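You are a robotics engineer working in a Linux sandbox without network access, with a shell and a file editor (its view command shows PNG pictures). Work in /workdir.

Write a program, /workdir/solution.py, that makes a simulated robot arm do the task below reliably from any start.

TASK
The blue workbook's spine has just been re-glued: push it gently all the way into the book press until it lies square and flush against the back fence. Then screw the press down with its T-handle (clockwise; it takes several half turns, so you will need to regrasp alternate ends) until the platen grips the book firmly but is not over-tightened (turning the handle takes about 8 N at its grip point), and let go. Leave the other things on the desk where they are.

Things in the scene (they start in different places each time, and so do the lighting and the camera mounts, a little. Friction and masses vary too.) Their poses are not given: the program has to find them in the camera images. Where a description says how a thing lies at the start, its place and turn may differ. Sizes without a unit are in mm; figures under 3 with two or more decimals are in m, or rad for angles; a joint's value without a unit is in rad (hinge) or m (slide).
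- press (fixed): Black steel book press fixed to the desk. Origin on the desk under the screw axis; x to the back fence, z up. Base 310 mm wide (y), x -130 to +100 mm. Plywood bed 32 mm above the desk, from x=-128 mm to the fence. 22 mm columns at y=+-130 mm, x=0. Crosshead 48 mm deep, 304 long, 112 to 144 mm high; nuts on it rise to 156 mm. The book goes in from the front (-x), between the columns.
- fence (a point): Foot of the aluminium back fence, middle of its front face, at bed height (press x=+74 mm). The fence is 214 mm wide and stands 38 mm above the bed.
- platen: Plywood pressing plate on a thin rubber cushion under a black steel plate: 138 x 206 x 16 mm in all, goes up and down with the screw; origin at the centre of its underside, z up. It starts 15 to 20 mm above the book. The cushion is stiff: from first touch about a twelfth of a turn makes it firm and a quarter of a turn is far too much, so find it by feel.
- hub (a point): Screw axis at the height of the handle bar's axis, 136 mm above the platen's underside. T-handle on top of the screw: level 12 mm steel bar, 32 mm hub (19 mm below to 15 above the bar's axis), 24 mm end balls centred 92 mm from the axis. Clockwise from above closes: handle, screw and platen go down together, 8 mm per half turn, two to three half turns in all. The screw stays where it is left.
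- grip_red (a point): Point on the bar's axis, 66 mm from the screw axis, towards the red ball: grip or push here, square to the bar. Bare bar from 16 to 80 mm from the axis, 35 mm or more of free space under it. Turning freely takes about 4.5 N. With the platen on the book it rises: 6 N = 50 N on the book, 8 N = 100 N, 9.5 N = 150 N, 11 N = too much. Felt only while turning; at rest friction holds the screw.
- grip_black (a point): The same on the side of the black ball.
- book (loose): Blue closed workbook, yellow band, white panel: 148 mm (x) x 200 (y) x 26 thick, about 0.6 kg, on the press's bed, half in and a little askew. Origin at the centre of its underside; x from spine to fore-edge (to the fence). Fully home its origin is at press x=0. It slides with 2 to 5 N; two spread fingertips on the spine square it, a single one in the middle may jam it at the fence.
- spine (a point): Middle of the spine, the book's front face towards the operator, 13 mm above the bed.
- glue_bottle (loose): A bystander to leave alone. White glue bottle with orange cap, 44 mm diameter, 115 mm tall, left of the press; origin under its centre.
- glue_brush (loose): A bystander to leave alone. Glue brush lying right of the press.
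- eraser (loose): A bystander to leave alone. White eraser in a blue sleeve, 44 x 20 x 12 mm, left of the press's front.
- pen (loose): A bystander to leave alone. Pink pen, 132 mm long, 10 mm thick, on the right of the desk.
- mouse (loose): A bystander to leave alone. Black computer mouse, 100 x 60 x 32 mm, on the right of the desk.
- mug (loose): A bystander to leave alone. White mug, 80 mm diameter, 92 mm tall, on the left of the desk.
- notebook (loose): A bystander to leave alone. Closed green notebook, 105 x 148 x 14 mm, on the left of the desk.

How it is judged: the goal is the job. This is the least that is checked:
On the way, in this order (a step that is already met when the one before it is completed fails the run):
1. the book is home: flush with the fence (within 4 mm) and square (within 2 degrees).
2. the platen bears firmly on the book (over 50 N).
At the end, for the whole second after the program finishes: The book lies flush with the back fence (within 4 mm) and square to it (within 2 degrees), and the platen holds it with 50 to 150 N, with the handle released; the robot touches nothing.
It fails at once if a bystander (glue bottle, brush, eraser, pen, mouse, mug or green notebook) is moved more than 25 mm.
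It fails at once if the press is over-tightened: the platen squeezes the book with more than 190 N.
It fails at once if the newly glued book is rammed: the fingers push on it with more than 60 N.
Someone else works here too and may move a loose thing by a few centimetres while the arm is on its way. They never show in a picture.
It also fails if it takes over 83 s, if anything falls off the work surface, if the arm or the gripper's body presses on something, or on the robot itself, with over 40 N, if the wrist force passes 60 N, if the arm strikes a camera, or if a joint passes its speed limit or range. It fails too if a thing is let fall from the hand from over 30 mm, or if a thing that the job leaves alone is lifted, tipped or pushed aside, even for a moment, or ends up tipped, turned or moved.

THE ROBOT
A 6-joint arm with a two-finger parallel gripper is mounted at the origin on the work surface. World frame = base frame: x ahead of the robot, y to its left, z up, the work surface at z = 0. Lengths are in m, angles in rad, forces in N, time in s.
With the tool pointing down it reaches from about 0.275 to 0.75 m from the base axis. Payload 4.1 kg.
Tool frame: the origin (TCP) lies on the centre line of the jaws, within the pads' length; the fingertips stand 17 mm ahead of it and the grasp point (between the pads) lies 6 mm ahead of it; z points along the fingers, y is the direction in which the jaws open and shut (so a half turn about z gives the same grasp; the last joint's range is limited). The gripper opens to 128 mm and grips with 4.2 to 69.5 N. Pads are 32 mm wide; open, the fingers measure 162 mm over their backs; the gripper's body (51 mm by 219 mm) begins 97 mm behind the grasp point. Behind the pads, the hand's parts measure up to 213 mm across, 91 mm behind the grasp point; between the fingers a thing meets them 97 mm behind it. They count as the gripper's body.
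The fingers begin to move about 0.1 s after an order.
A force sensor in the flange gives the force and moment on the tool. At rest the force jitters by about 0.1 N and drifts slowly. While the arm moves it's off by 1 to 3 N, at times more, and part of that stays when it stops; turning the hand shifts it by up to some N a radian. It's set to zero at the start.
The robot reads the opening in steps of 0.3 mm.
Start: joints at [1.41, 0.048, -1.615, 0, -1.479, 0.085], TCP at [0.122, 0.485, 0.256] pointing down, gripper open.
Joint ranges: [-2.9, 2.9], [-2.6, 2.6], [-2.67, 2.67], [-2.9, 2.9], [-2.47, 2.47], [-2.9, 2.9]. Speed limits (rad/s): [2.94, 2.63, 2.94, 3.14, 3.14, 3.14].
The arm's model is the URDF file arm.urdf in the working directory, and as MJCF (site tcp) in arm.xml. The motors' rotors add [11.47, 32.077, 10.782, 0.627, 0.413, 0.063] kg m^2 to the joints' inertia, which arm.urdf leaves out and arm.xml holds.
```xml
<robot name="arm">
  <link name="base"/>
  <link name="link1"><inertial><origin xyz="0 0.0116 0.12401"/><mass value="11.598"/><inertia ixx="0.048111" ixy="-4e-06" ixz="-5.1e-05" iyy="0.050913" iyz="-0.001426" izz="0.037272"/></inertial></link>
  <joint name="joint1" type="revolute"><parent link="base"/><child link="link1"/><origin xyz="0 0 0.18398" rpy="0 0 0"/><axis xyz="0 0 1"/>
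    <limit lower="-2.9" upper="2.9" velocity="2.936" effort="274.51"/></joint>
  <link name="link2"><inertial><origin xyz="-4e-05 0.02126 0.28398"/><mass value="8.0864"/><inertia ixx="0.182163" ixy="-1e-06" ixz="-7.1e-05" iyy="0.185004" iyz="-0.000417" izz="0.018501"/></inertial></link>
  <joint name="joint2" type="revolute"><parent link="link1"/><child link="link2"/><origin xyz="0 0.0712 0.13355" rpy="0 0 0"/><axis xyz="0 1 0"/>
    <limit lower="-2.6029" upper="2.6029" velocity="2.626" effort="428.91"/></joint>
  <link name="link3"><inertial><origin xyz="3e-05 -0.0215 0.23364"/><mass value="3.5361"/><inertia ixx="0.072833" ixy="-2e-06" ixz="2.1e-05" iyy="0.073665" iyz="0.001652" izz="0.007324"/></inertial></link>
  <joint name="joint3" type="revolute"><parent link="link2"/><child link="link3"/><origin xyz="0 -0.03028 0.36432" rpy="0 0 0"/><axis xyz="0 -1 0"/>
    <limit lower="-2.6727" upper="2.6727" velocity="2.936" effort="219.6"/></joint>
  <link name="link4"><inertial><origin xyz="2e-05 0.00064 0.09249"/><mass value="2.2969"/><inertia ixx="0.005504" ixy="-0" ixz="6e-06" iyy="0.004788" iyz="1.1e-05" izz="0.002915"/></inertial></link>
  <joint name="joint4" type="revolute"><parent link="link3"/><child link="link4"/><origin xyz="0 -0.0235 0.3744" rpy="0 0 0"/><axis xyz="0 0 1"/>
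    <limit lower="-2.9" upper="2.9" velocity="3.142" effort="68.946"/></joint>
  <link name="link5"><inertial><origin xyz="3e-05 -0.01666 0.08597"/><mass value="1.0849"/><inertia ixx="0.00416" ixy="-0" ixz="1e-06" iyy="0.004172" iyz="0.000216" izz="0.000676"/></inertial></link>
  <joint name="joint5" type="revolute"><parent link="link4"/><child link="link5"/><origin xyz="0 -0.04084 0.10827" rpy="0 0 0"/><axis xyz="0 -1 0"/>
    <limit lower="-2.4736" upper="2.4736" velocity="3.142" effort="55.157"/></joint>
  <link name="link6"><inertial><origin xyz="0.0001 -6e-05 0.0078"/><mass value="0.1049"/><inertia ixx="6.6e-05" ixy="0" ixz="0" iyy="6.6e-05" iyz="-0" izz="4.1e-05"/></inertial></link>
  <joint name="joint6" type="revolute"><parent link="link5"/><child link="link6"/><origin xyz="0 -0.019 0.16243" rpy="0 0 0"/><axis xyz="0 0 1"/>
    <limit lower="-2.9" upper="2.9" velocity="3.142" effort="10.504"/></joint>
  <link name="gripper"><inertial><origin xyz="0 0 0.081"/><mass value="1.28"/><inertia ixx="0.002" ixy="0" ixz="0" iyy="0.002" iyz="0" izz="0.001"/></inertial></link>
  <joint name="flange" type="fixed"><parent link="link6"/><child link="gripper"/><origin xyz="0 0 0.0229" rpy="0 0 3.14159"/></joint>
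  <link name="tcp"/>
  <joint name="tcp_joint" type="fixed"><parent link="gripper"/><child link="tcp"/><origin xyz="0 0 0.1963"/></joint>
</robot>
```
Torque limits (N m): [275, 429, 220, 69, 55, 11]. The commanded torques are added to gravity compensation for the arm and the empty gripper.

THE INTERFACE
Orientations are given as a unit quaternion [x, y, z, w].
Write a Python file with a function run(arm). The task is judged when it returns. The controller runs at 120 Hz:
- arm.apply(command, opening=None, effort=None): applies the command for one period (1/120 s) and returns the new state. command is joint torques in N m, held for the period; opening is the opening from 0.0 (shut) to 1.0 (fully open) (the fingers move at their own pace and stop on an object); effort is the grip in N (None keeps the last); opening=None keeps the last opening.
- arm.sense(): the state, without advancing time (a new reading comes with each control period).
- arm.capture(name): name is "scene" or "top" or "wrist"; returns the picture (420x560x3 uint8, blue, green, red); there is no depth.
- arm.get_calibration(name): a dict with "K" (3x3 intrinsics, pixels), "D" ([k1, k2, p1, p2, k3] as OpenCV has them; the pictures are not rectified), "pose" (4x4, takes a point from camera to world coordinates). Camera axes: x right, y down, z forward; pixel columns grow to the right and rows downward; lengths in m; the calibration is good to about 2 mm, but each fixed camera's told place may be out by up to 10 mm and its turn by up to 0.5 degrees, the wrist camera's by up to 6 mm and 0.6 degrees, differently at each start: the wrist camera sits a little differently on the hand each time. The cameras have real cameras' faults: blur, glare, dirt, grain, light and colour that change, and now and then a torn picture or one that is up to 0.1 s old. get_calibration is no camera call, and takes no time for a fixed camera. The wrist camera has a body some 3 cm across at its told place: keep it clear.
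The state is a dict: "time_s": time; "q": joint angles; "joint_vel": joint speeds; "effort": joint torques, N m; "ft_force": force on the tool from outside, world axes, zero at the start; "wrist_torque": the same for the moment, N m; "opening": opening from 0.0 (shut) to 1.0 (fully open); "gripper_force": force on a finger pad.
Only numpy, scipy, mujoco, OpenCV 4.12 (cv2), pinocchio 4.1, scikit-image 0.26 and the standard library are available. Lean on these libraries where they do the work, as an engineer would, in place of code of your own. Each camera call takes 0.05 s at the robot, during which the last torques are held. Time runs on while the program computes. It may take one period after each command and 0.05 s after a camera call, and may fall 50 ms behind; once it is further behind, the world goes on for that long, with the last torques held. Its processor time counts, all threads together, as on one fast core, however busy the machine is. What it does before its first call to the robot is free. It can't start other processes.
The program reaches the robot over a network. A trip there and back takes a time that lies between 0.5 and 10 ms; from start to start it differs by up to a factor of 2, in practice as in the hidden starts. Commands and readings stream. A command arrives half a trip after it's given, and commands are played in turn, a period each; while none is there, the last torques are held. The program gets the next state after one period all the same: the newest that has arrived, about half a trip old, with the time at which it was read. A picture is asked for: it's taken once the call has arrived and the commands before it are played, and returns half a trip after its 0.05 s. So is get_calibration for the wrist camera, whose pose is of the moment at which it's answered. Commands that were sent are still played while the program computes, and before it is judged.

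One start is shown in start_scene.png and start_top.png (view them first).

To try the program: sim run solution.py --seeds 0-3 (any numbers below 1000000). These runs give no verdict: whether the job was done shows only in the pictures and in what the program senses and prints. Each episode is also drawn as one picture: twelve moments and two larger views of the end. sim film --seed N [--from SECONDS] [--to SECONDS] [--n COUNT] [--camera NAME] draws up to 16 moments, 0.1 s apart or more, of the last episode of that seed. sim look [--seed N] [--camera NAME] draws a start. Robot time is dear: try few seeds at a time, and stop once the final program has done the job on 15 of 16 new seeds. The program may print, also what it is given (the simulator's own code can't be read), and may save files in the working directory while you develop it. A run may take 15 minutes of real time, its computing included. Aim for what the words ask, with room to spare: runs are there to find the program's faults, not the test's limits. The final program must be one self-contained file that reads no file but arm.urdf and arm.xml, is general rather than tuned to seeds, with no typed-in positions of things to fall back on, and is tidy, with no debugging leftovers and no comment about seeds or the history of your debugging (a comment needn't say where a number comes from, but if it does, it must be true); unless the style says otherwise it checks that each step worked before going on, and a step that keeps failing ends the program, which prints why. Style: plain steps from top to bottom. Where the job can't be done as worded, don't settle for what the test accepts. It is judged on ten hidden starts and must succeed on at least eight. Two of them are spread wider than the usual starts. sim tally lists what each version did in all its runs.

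View /workdir/start_scene.png

View /workdir/start_top.png

```bash
cd /workdir; ls -la; cat arm.xml; sim --help; nproc
```

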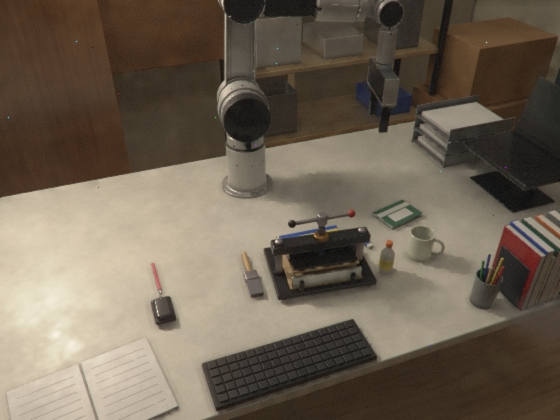

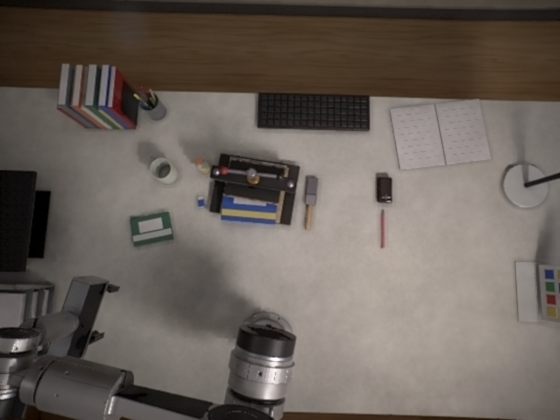

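```text
total 548
drwxr-xr-x  3 agent agent   4096 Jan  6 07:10 .
drwxr-xr-x 23 root  root    4096 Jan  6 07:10 ..
-rw-r--r--  1 agent agent   3057 Jan  1  1970 arm.urdf
-rw-r--r--  1 agent agent   2093 Jan  1  1970 arm.xml
drwxr-xr-x  2 agent agent   4096 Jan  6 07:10 pics
-rw-r--r--  1 agent agent 302785 Jan  1  1970 start_scene.png
-rw-r--r--  1 agent agent 235009 Jan  1  1970 start_top.png
<mujoco model="arm">
  <compiler angle="radian" eulerseq="XYZ"/>
  <worldbody>
    <body name="link1" pos="0 0 0.18398" euler="0 0 0">
      <joint name="joint1" axis="0 0 1" range="-2.9 2.9" armature="11.5"/>
      <inertial pos="0 0.0116 0.12401" mass="11.598" fullinertia="0.048111 0.050913 0.037272 -4e-06 -5.1e-05 -0.001426"/>
      <body name="link2" pos="0 0.0712 0.13355" euler="0 0 0">
        <joint name="joint2" axis="0 1 0" range="-2.6029 2.6029" armature="32.1"/>
        <inertial pos="-4e-05 0.02126 0.28398" mass="8.0864" fullinertia="0.182163 0.185004 0.018501 -1e-06 -7.1e-05 -0.000417"/>
        <body name="link3" pos="0 -0.03028 0.36432" euler="0 0 0">
          <joint name="joint3" axis="0 -1 0" range="-2.6727 2.6727" armature="10.8"/>
          <inertial pos="3e-05 -0.0215 0.23364" mass="3.5361" fullinertia="0.072833 0.073665 0.007324 -2e-06 2.1e-05 0.001652"/>
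          <body name="link4" pos="0 -0.0235 0.3744" euler="0 0 0">
            <joint name="joint4" axis="0 0 1" range="-2.9 2.9" armature="0.627"/>
            <inertial pos="2e-05 0.00064 0.09249" mass="2.2969" fullinertia="0.005504 0.004788 0.002915 -0 6e-06 1.1e-05"/>
            <body name="link5" pos="0 -0.04084 0.10827" euler="0 0 0">
              <joint name="joint5" axis="0 -1 0" range="-2.4736 2.4736" armature="0.413"/>
              <inertial pos="3e-05 -0.01666 0.08597" mass="1.0849" fullinertia="0.00416 0.004172 0.000676 -0 1e-06 0.000216"/>
              <body name="link6" pos="0 -0.019 0.16243" euler="0 0 0">
                <joint name="joint6" axis="0 0 1" range="-2.9 2.9" armature="0.0632"/>
                <inertial pos="0.0001 -6e-05 0.0078" mass="0.1049" fullinertia="6.6e-05 6.6e-05 4.1e-05 0 0 -0"/>
                <body name="gripper" pos="0 0 0.0229" euler="0 0 3.14159">
                  <inertial pos="0 0 0.081" mass="1.28" diaginertia="0.002 0.002 0.001"/>
                  <site name="tcp" pos="0 0 0.1963"/>
                </body>
              </body>
            </body>
          </body>
        </body>
      </body>
    </body>
  </worldbody>
</mujoco>usage: sim [-h] {run,look,film,tally} ...

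positional arguments:
  {run,look,film,tally}

options:
  -h, --help            show this help message and exit
4
```

```bash
cd /workdir; for c in run look film tally; do sim $c --help; done; sim look --seed 1; sim look --seed 2 --camera top;  sim look --seed 2 --camera wrist; ls pics
```

```text
usage: sim run [-h] [--seeds SEEDS] [--film] program

positional arguments:
  program

options:
  -h, --help     show this help message and exit
  --seeds SEEDS
  --film
usage: sim look [-h] [--seed SEED] [--camera CAMERA]

options:
  -h, --help       show this help message and exit
  --seed SEED
  --camera CAMERA
usage: sim film [-h] [--seed SEED] [--from START] [--to STOP] [--n N]
                [--camera CAMERA]

options:
  -h, --help       show this help message and exit
  --seed SEED
  --from START
  --to STOP
  --n N
  --camera CAMERA
usage: sim tally [-h] [program]

positional arguments:
  program

options:
  -h, --help  show this help message and exit
picture: /workdir/pics/look_1.png
picture: /workdir/pics/look_2.png
picture: /workdir/pics/look_3.png
look_1.png
look_2.png
look_3.png
```

View /workdir/pics/look_1.png

View /workdir/pics/look_2.png

View /workdir/pics/look_3.png

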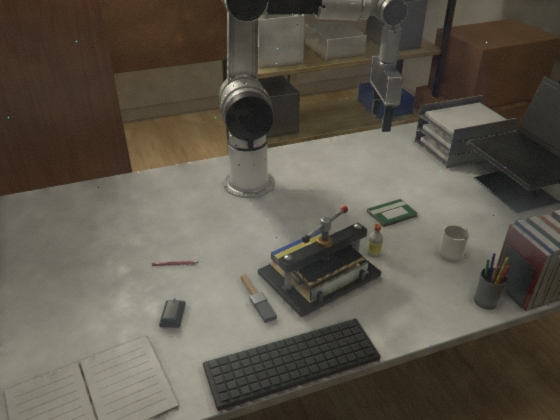

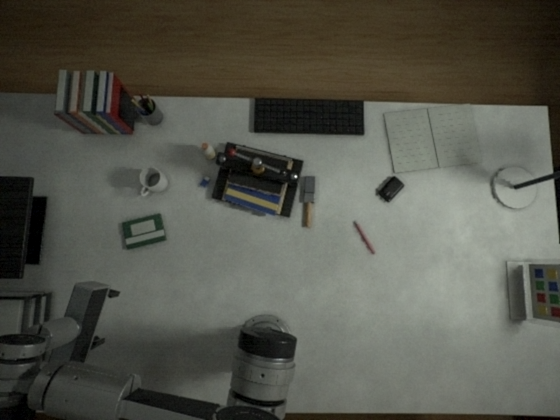

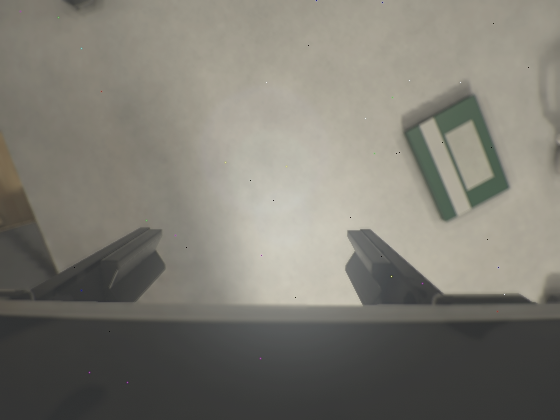

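```bash
cd /workdir; mkdir -p dev; cat > dev/p0.py <<'E'
import numpy as np, cv2, pickle, time
np.set_printoptions(precision=4,suppress=True,linewidth=150)
def run(arm):
    s=arm.sense(); print(s)
    out={}
    for n in ("scene","top","wrist"):
        c=arm.get_calibration(n); out[n]=(arm.capture(n),c); print(n,c)
    out['s']=arm.sense()
    pickle.dump(out,open('/workdir/dev/start_%d.pkl'%(time.time()*1000),'wb'))
E
sim run dev/p0.py --seeds 0-11 > dev/log0; head -60 dev/log0; ls dev; sim tally
```

```text
seed 0: ran (1.45 s)
  peaks (forces smoothed over 0.04 s; joint_speed as a share of its limit): {'wrist_N': 0.05, 'joint_speed': 0.0}
  printed:
    {'time_s': 0.0, 'q': array([ 1.4099,  0.0486, -1.6156,  0.0001, -1.4789,  0.0848]), 'joint_vel': array([ 0.0006, -0.0003, -0.0012, -0.0005, -0.001 , -0.    ]), 'effort': array([  0.0289, -32.6708,  30.2648,  -1.427 ,   0.0094,   0.0137]), 'ft_force': array([0., 0., 0.]), 'wrist_torque': array([-0.    , -0.0005,  0.0003]), 'gripper_force': 0.0, 'opening': 1.0006381322957199}
    scene {'K': array([[532.7   ,   0.    , 286.0333],
           [  0.    , 532.7   , 223.9667],
           [  0.    ,   0.    ,   1.    ]]), 'D': array([-0.0193,  0.    ,  0.    ,  0.    ,  0.    ]), 'pose': array([[ 0.3403,  0.5748, -0.7442,  1.6957],
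           [ 0.9403, -0.2026,  0.2735, -0.4793],
           [ 0.0064, -0.7928, -0.6095,  1.1537],
           [ 0.    ,  0.    ,  0.    ,  1.    ]])}
    top {'K': array([[370.37,   0.  , 279.5 ],
           [  0.  , 370.37, 209.5 ],
           [  0.  ,   0.  ,   1.  ]]), 'D': array([-0.05,  0.06,  0.  ,  0.  ,  0.  ]), 'pose': array([[-0.0102, -0.9908,  0.1351,  0.3096],
           [-0.9999,  0.0099, -0.0026, -0.043 ],
           [ 0.0012, -0.1351, -0.9908,  1.3966],
           [ 0.    ,  0.    ,  0.    ,  1.    ]])}
    wrist {'K': array([[292.0167,   0.    , 279.5   ],
           [  0.    , 296.1583, 209.5   ],
           [  0.    ,   0.    ,   1.    ]]), 'D': array([-0.0428, -0.001 ,  0.    ,  0.    ,  0.    ]), 'pose': array([[ 0.97  , -0.2374, -0.0525,  0.1566],
           [-0.2431, -0.9468, -0.211 ,  0.5444],
           [ 0.0004,  0.2174, -0.9761,  0.4305],
           [ 0.    ,  0.    ,  0.    ,  1.    ]])}
seed 1: ran (1.45 s)
  peaks (forces smoothed over 0.04 s; joint_speed as a share of its limit): {'wrist_N': 0.05, 'joint_speed': 0.0}
  printed:
    {'time_s': 0.0, 'q': array([ 1.4099,  0.0486, -1.6156,  0.0001, -1.4789,  0.0849]), 'joint_vel': array([-0.0002,  0.0002, -0.001 , -0.0001,  0.0012,  0.001 ]), 'effort': array([  0.0364, -32.716 ,  30.2818,  -1.4218,   0.0475,   0.032 ]), 'ft_force': array([0., 0., 0.]), 'wrist_torque': array([0.0053, 0.0035, 0.002 ]), 'gripper_force': 0.0, 'opening': 1.0006381322957199}
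    scene {'K': array([[532.7   ,   0.    , 286.0333],
           [  0.    , 532.7   , 223.9667],
           [  0.    ,   0.    ,   1.    ]]), 'D': array([-0.0193,  0.    ,  0.    ,  0.    ,  0.    ]), 'pose': array([[ 0.3545,  0.5613, -0.7479,  1.7002],
           [ 0.935 , -0.2042,  0.29  , -0.4995],
           [ 0.0101, -0.802 , -0.5972,  1.1115],
           [ 0.    ,  0.    ,  0.    ,  1.    ]])}
    top {'K': array([[370.37,   0.  , 279.5 ],
           [  0.  , 370.37, 209.5 ],
           [  0.  ,   0.  ,   1.  ]]), 'D': array([-0.05,  0.06,  0.  ,  0.  ,  0.  ]), 'pose': array([[-0.0199, -0.9895,  0.1434,  0.2871],
           [-0.9998,  0.0206,  0.0038, -0.0309],
           [-0.0067, -0.1433, -0.9897,  1.4145],
           [ 0.    ,  0.    ,  0.    ,  1.    ]])}
    wrist {'K': array([[292.0167,   0.    , 279.5   ],
           [  0.    , 296.1583, 209.5   ],
           [  0.    ,   0.    ,   1.    ]]), 'D': array([-0.0428, -0.001 ,  0.    ,  0.    ,  0.    ]), 'pose': array([[ 0.97  , -0.2374, -0.0525,  0.1566],
           [-0.2431, -0.9468, -0.211 ,  0.5444],
           [ 0.0004,  0.2174, -0.9761,  0.4305],
           [ 0.    ,  0.    ,  0.    ,  1.    ]])}
seed 2: ran (1.45 s)
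  peaks (forces smoothed over 0.04 s; joint_speed as a share of its limit): {'wrist_N': 0.05, 'joint_speed': 0.0}
  printed:
    {'time_s': 0.0, 'q': array([ 1.4099,  0.0486, -1.6156,  0.0001, -1.4789,  0.0849]), 'joint_vel': array([-0.0004, -0.0005,  0.0007,  0.0004,  0.0007, -0.0009]), 'effort': array([  0.0291, -32.7463,  30.2634,  -1.4276,   0.0126,  -0.0248]), 'ft_force': array([0., 0., 0.]), 'wrist_torque': array([-0.0001,  0.0008,  0.0006]), 'gripper_force': 0.0, 'opening': 1.0006381322957199}
    scene {'K': array([[532.7   ,   0.    , 286.0333],
           [  0.    , 532.7   , 223.9667],
           [  0.    ,   0.    ,   1.    ]]), 'D': array([-0.0193,  0.    ,  0.    ,  0.    ,  0.    ]), 'pose': array([[ 0.3402,  0.5689, -0.7487,  1.7137],
           [ 0.9402, -0.2188,  0.261 , -0.4699],
           [-0.0153, -0.7928, -0.6093,  1.1355],
           [ 0.    ,  0.    ,  0.    ,  1.    ]])}
    top {'K': array([[370.37,   0.  , 279.5 ],
           [  0.  , 370.37, 209.5 ],
           [  0.  ,   0.  ,   1.  ]]), 'D': array([-0.05,  0.06,  0.  ,  0.  ,  0.  ]), 'pose': array([[ 0.0138, -0.9899,  0.1414,  0.302 ],
           [-0.9996, -0.017 , -0.0212, -0.0159],
           [ 0.0234, -0.1411, -0.9897,  1.4242],
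           [ 0.    ,  0.    ,  0.    ,  1.    ]])}
log0
p0.py
start_1799219538553.pkl
start_1799219539002.pkl
start_1799219542091.pkl
start_1799219542196.pkl
start_1799219551657.pkl
start_1799219551681.pkl
start_1799219554758.pkl
start_1799219555026.pkl
start_1799219561915.pkl
start_1799219562209.pkl
start_1799219565554.pkl
start_1799219565882.pkl
version 1, dev/p0.py: 12 runs, on seeds 0-11; peak wrist force 0 N, highest fall 0 mm, largest shift of a thing to be left alone 0 mm
The program as it stands hasn't run.
```

```bash
cd /workdir; cat > dev/v0.py <<'E'
import numpy as np,cv2,pickle,glob,pinocchio as pin
np.set_printoptions(precision=4,suppress=True,linewidth=150)
fs=sorted(glob.glob('dev/start_*.pkl'))
def rect(img,c,z,x0=.75,y0=.3,n=(400,480),s=.00125):
    v,u=np.mgrid[:n[0],:n[1]]
    P=np.stack([x0-v*s,y0-u*s,np.full(u.shape,z)],-1).reshape(-1,3)
    T=np.linalg.inv(c['pose']); uv=cv2.projectPoints(P,cv2.Rodrigues(T[:3,:3])[0],T[:3,3],c['K'],c['D'])[0].reshape(*n,2).astype('f')
    return cv2.remap(img,uv,None,cv2.INTER_CUBIC)
ims=[rect(*pickle.load(open(f,'rb'))['top'],.058) for f in fs]
cv2.imwrite('dev/a.png',np.vstack([np.hstack(ims[i:i+4]) for i in (0,4,8)]))
d=pickle.load(open(fs[0],'rb'))
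m=pin.buildModelFromUrdf('arm.urdf');D=m.createData();pin.framesForwardKinematics(m,D,d['s']['q'])
T=D.oMf[m.getFrameId('tcp')].homogeneous;print(T);print(np.linalg.inv(T)@d['wrist'][1]['pose'])
E
python3 dev/v0.py
```

View /workdir/dev/a.png

```text
[[ 0.2434  0.9699 -0.0003  0.1216]
 [ 0.9699 -0.2434 -0.0014  0.4845]
 [-0.0015  0.     -1.      0.2548]
 [ 0.      0.      0.      1.    ]]
[[ 0.0003 -0.9764 -0.216   0.0664]
 [ 1.      0.0002  0.0004  0.0193]
 [-0.0004 -0.216   0.9764 -0.1758]
 [ 0.      0.      0.      1.    ]]
```

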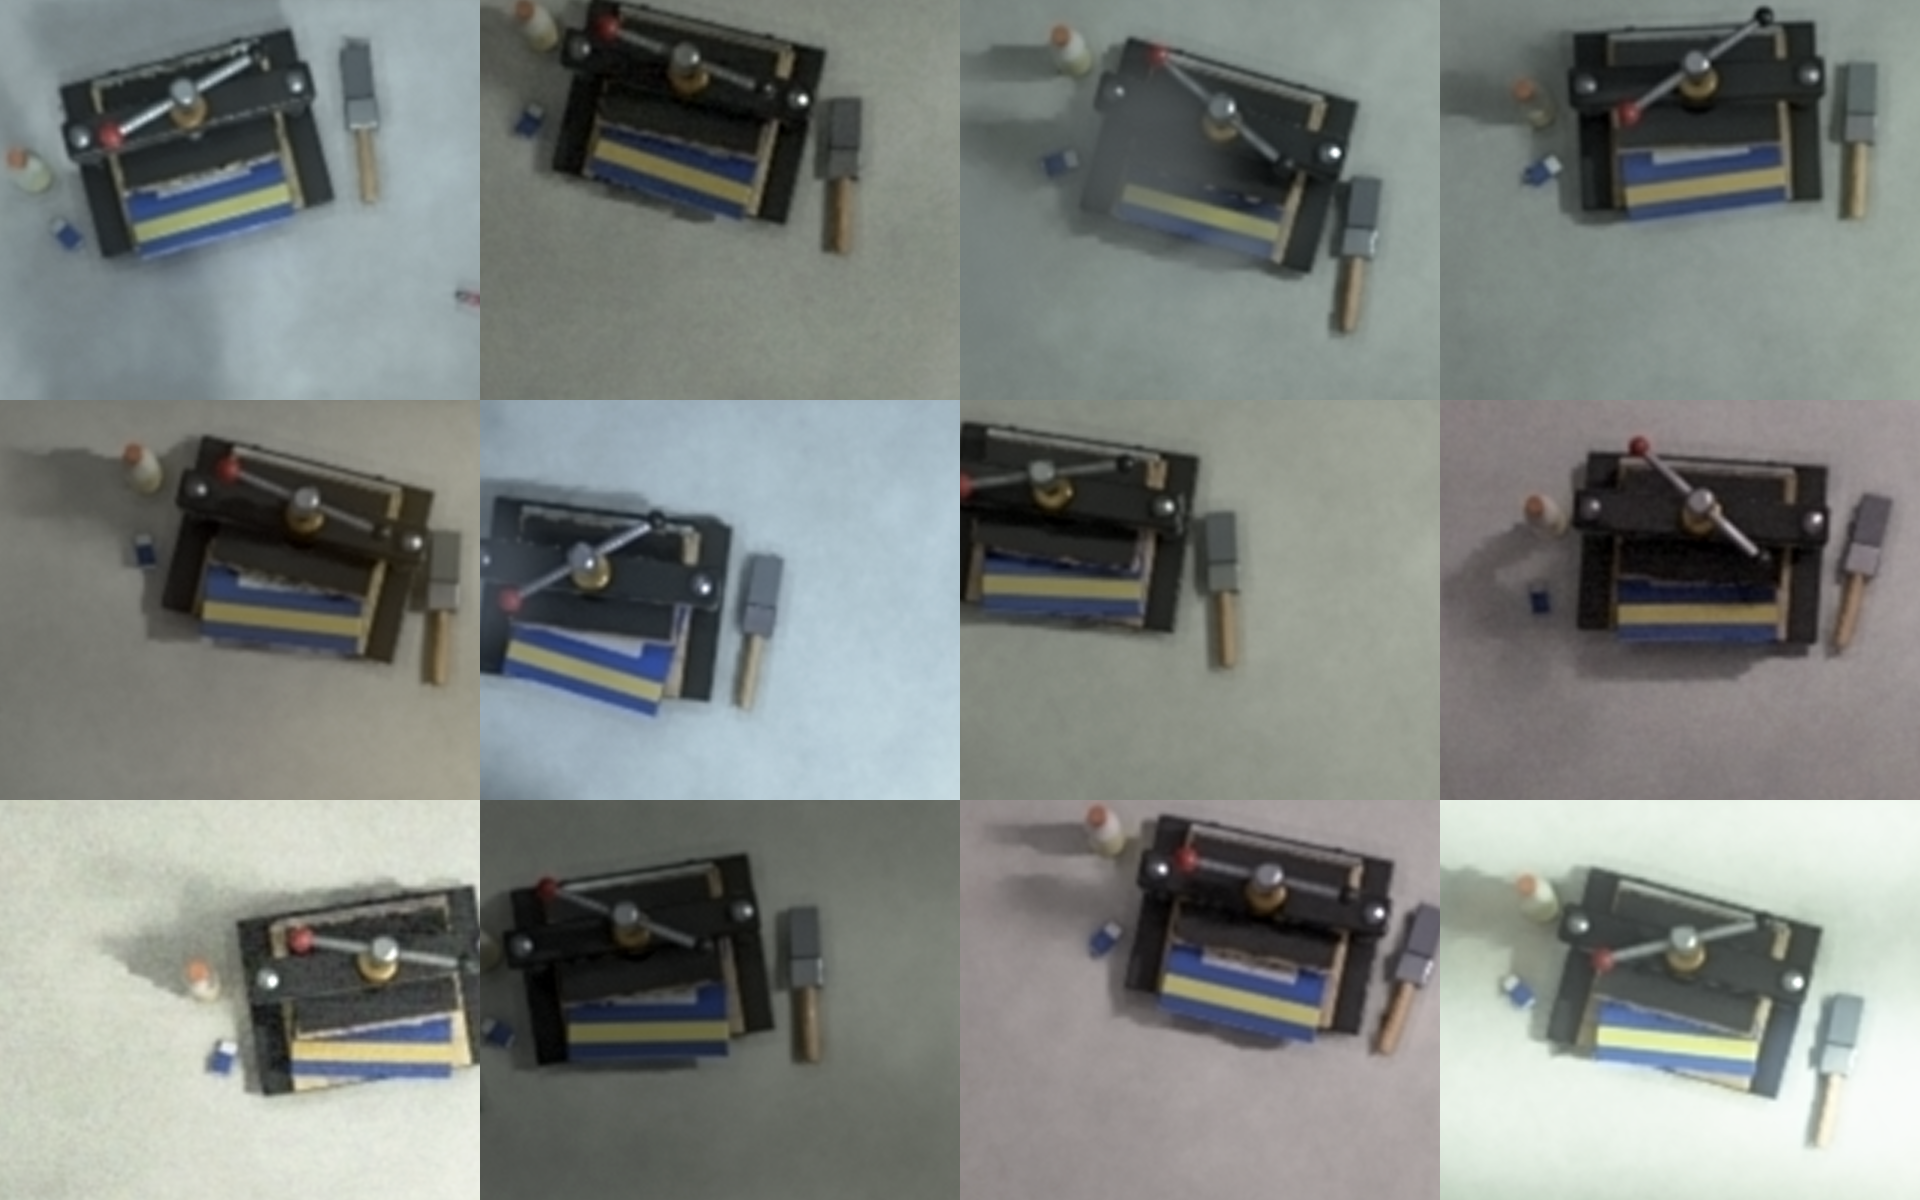

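```bash
cd /workdir; cat > dev/p1.py <<'E'
import numpy as np, cv2, pickle, time, pinocchio as pin
from scipy.spatial.transform import Rotation as Rot
np.set_printoptions(precision=4,suppress=True,linewidth=150)
DT=1/120
M=pin.buildModelFromUrdf('arm.urdf'); M.armature[:]=[11.47, 32.077, 10.782, 0.627, 0.413, 0.063]; M.gravity.linear[:]=0
D=M.createData(); F=M.getFrameId('tcp')
def fk(q):
    pin.framesForwardKinematics(M,D,q); return D.oMf[F].homogeneous.copy()
def ik(T,q,n=30):
    q=q.copy()
    for _ in range(n):
        A=fk(q); e=np.r_[T[:3,3]-A[:3,3],pin.log3(T[:3,:3]@A[:3,:3].T)]
        if np.abs(e).max()<1e-6:break
        J=pin.computeFrameJacobian(M,D,q,F,pin.LOCAL_WORLD_ALIGNED)
        d=np.linalg.solve(J.T@J+1e-6*np.eye(6),J.T@e); q+=d*min(1,.3/np.abs(d).max())
    return q
def pose(p,yaw,tilt=0):
    T=np.eye(4);T[:3,:3]=Rot.from_euler('ZYX',[yaw,-tilt,np.pi]).as_matrix();T[:3,3]=p;return T
def rect(img,c,z,x0=.85,y0=.4,n=(150,200),s=.004):
    v,u=np.mgrid[:n[0],:n[1]]
    P=np.stack([x0-v*s,y0-u*s,np.full(u.shape,z)],-1).reshape(-1,3)
    T=np.linalg.inv(c['pose']); uv=cv2.projectPoints(P,cv2.Rodrigues(T[:3,:3])[0],T[:3,3],c['K'],c['D'])[0].reshape(*n,2).astype('f')
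    return cv2.remap(img,uv,None,cv2.INTER_LINEAR),P.reshape(*n,3)
def run(arm):
    log=[];views=[]
    S={'s':arm.sense(),'I':np.zeros(6)}; S['q']=S['s']['q'].copy()
    def step(q,v,a):
        s=S['s'];e=q-s['q']; w=25
        S['I']+=w*w*4*e*DT
        tau=pin.rnea(M,D,s['q'],v,a+w*w*e+1.6*w*(v-s['joint_vel'])+S['I']).copy()
        S['s']=arm.apply(tau);S['q']=q; log.append(dict(S['s'],qd=q,tau=tau,vd=v,ad=a))
    def hold(t):
        for _ in range(int(t/DT)):step(S['q'],np.zeros(6),np.zeros(6))
    def move(T,t):
        q0=S['q'];d=ik(T,q0)-q0;n=int(t/DT)
        for i in range(1,n+1):
            u=i/n;step(q0+d*(10*u**3-15*u**4+6*u**5),d*(30*u**2-60*u**3+30*u**4)/t,d*(60*u-180*u**2+120*u**3)/t/t)
    def look(n):
        hold(.25);im=arm.capture(n);hold(.05);c=arm.get_calibration(n);views.append((n,im,c,S['s']['q']));return im,c
    im,c=look('top');look('scene');look('wrist')
    r,P=rect(im,c,.058);l=np.log(r+10.);b=l[...,0]-l[...,2];b=cv2.blur(b-np.median(b),(21,9));b[b<0]=0;b=cv2.GaussianBlur(b,(0,0),6)
    p=P[np.unravel_index(b.argmax(),b.shape)];print(p)
    move(pose([p[0]-.02,p[1],.33],0),2.5);look('wrist')
    move(pose([p[0]+.05,p[1],.33],0),1);look('wrist')
    move(pose([p[0]-.10,p[1],.27],0,.45),1.2);look('wrist')
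    move(pose([p[0]+.08,p[1]-.07,.32],np.pi/2),2);look('wrist')
    move(pose([p[0]+.08,p[1],.32],0),1.5)
    move(pose([p[0]+.08,p[1]+.07,.32],-np.pi/2),1.5);look('wrist')
    hold(.5)
    pickle.dump((log,views),open('/workdir/dev/p1_%d.pkl'%(time.time()*1000),'wb'))
E
sim run dev/p1.py --seeds 0-3
cat > dev/v1.py <<'E'
import numpy as np,cv2,pickle,glob
fs=sorted(glob.glob('dev/p1_*.pkl'))
rows=[np.hstack([v[1] for v in pickle.load(open(f,'rb'))[1][3:7]]) for f in fs]
cv2.imwrite('dev/a.png',np.vstack(rows))
E
python3 dev/v1.py; python3 -c "import matplotlib"
```

View /workdir/dev/a.png

```text
seed 0: ran (14.39 s, 0.07 s of it while the program computed)
  peaks (forces smoothed over 0.04 s; joint_speed as a share of its limit): {'wrist_N': 1.37, 'joint_speed': 0.68}
  printed:
    [0.454 0.02  0.058]
seed 1: ran (14.31 s)
  peaks (forces smoothed over 0.04 s; joint_speed as a share of its limit): {'wrist_N': 1.28, 'joint_speed': 0.67}
  printed:
    [0.498 0.092 0.058]
seed 2: ran (14.36 s, 0.05 s of it while the program computed)
  peaks (forces smoothed over 0.04 s; joint_speed as a share of its limit): {'wrist_N': 1.37, 'joint_speed': 0.67}
  printed:
    [0.55  0.012 0.058]
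seed 3: ran (14.31 s)
  peaks (forces smoothed over 0.04 s; joint_speed as a share of its limit): {'wrist_N': 1.36, 'joint_speed': 0.67}
  printed:
    [0.542 0.02  0.058]
seed 0 drawn, picture: /workdir/pics/film_16_0.png
seed 1 drawn, picture: /workdir/pics/film_16_1.png
seed 2 drawn, picture: /workdir/pics/film_16_2.png
seed 3 drawn, picture: /workdir/pics/film_16_3.png
4 run
Traceback (most recent call last):
  File "<string>", line 1, in <module>
    import matplotlib
ModuleNotFoundError: No module named 'matplotlib'
```

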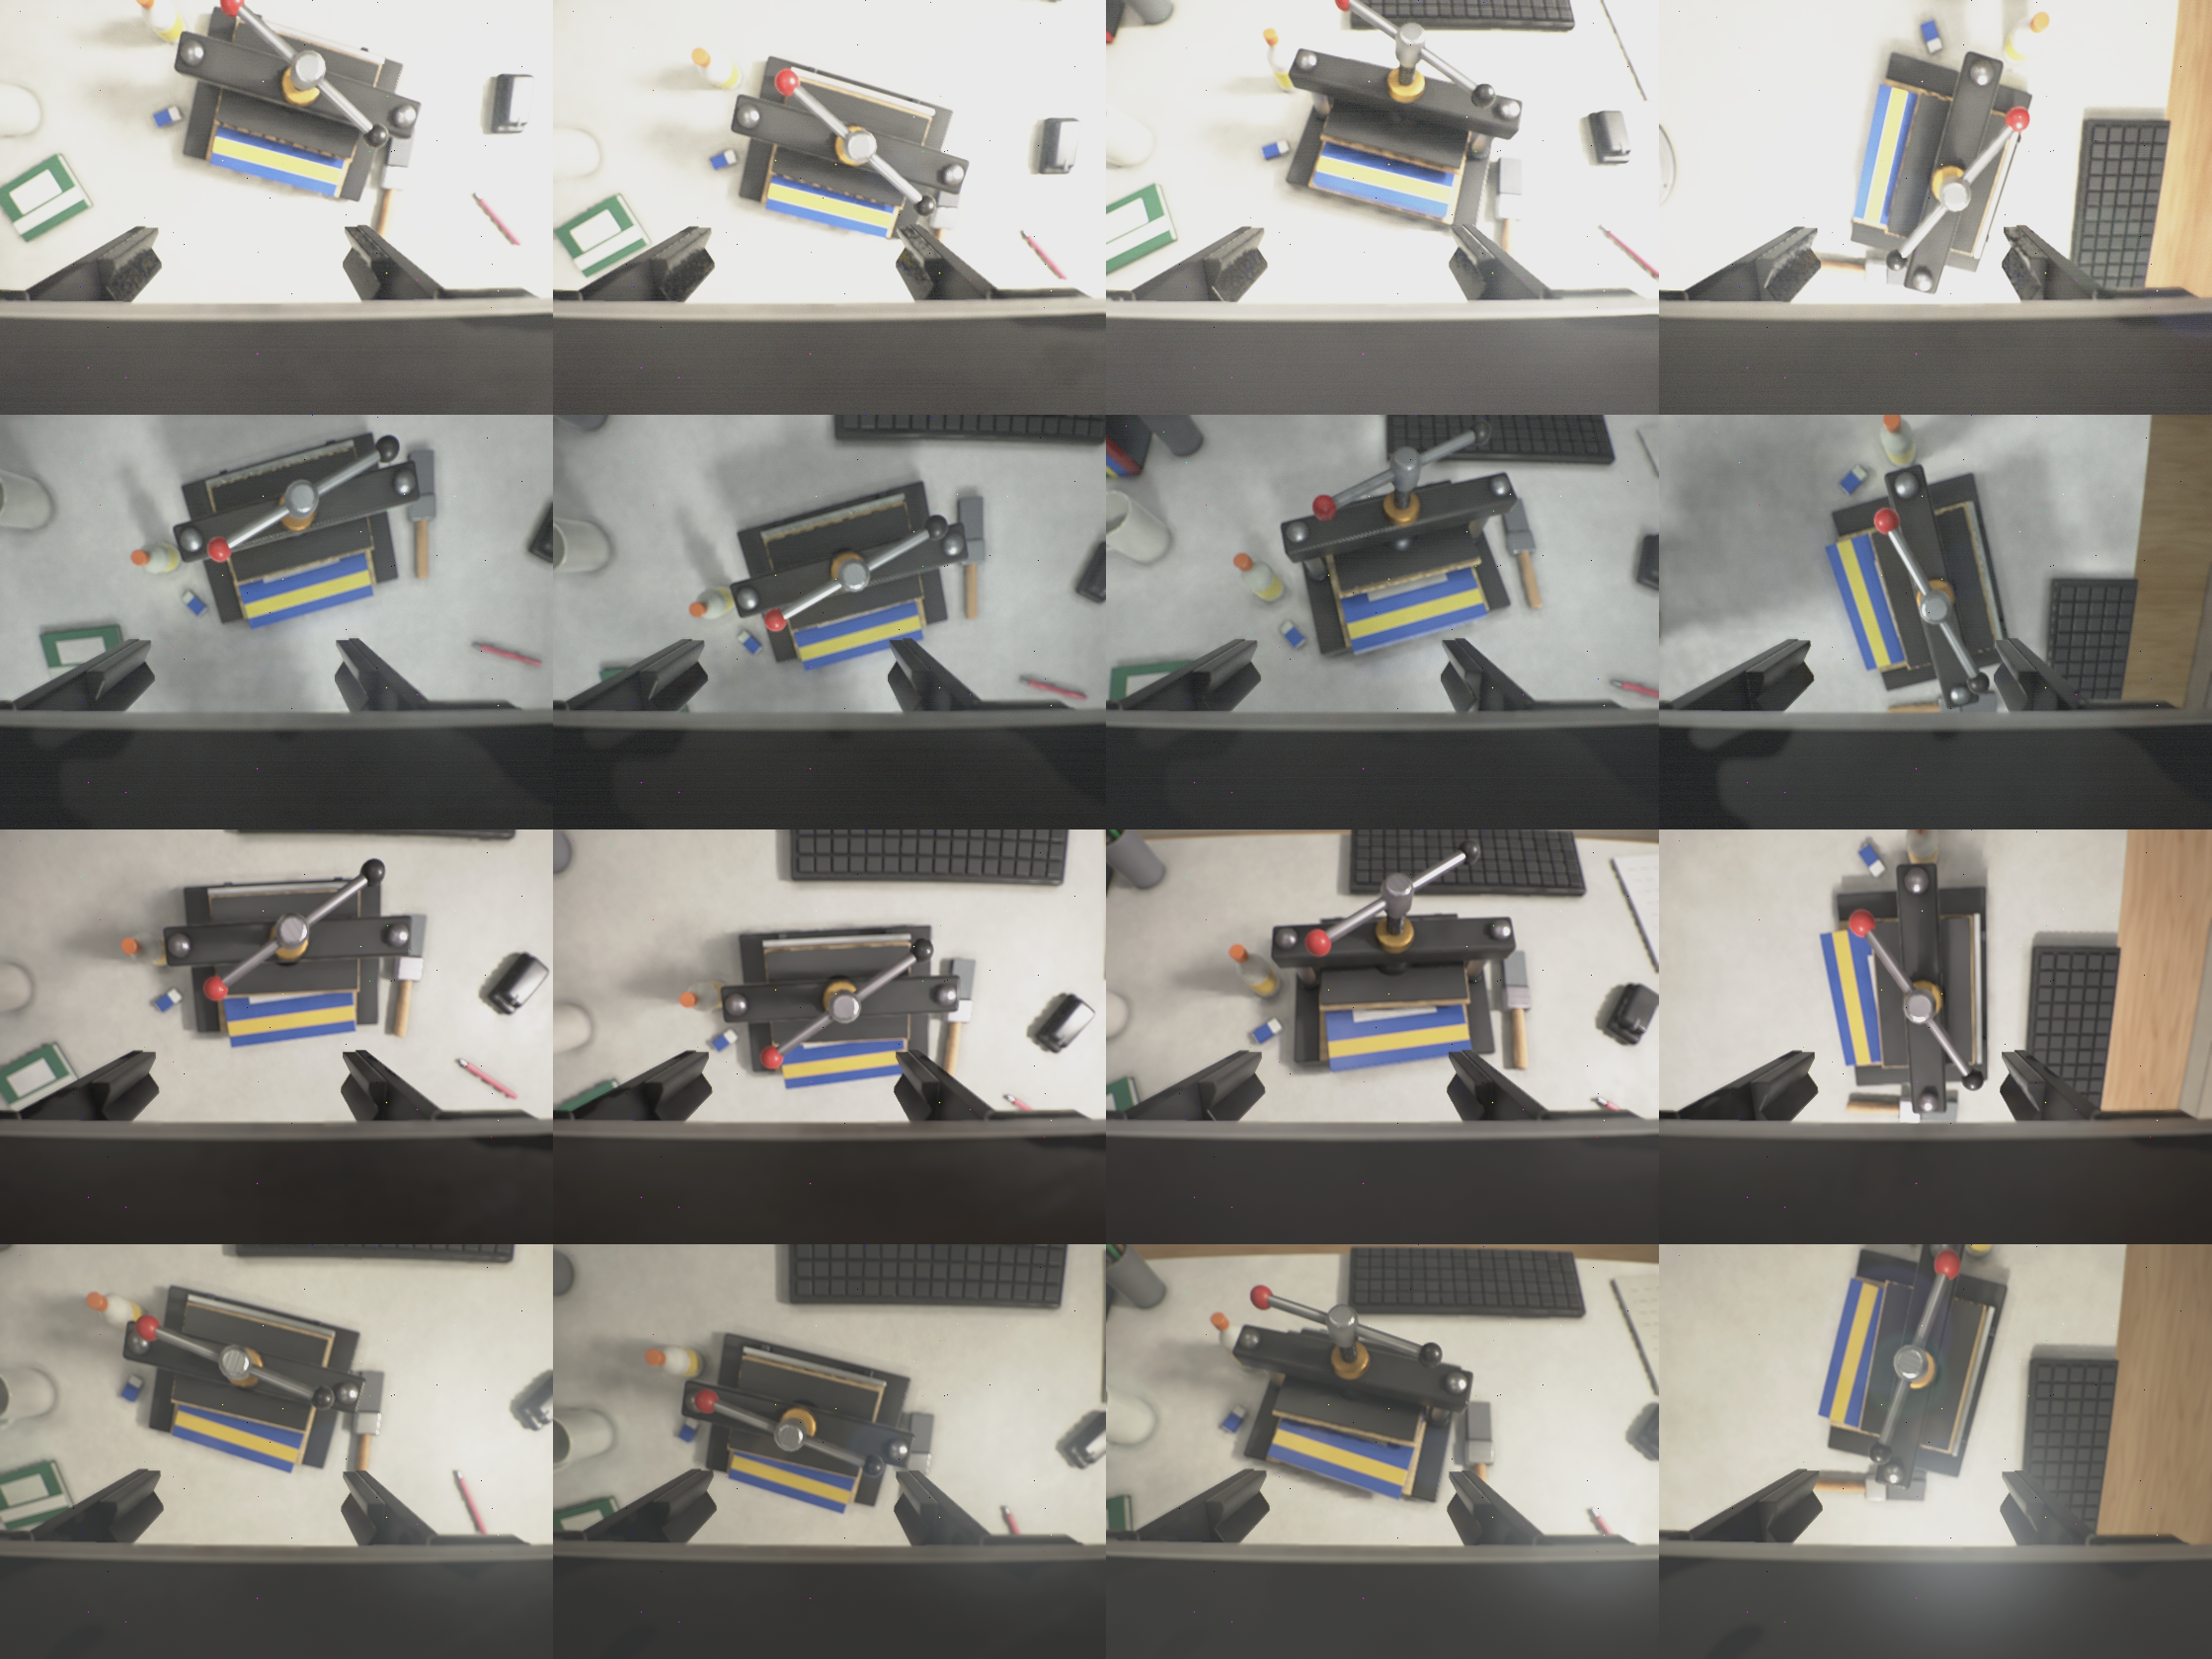

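```bash
cd /workdir; cat > dev/plot.py <<'E'
import numpy as np,cv2
COL=[(200,0,0),(0,150,0),(0,0,220),(200,0,200),(0,160,200),(0,0,0)]
def panel(t,Y,title,W=1500,H=230,lim=None):
    Y=np.asarray(Y).reshape(len(t),-1);t=np.asarray(t);im=np.full((H,W,3),255,np.uint8)
    lo,hi=lim or (np.nanmin(Y),np.nanmax(Y)+1e-9)
    X=lambda x:60+(x-t.min())/(np.ptp(t))*(W-70); V=lambda y:H-18-(y-lo)/(hi-lo)*(H-34)
    for y in np.linspace(lo,hi,7):
        cv2.line(im,(60,int(V(y))),(W,int(V(y))),(220,)*3);cv2.putText(im,'%.3g'%y,(0,int(V(y))+4),0,.4,(0,0,0))
    for x in np.linspace(t.min(),t.max(),16):
        cv2.line(im,(int(X(x)),0),(int(X(x)),H),(220,)*3);cv2.putText(im,'%.1f'%x,(int(X(x))-15,H-3),0,.4,(0,0,0))
    for k in range(Y.shape[1]): cv2.polylines(im,[np.c_[X(t),V(np.clip(Y[:,k],lo,hi))].astype(np.int32)],False,COL[k%6])
    cv2.putText(im,title,(70,12),0,.5,(0,0,0));return im
E
cat > dev/v2.py <<'E'
import numpy as np,cv2,pickle,glob
from plot import *
fs=sorted(glob.glob('dev/p1_*.pkl'))
log,v=pickle.load(open(fs[2],'rb'));g=lambda k:np.array([l[k] for l in log]);t=g('time_s')
cv2.imwrite('dev/a.png',np.vstack([panel(t,g('qd')-g('q'),'err'),panel(t,g('joint_vel'),'v'),panel(t,g('tau')[:,:3],'tau'),panel(t,g('tau')[:,3:],'tau'),panel(t,g('ft_force'),'F'),panel(t,g('wrist_torque'),'M')]))
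cv2.imwrite('dev/b.png',np.vstack([cv2.resize(v[i][1][:300,100:460],None,fx=3,fy=3,interpolation=cv2.INTER_CUBIC) for i in (3,5)]))
E
python3 dev/v2.py
```

View /workdir/dev/a.png

View /workdir/dev/b.png

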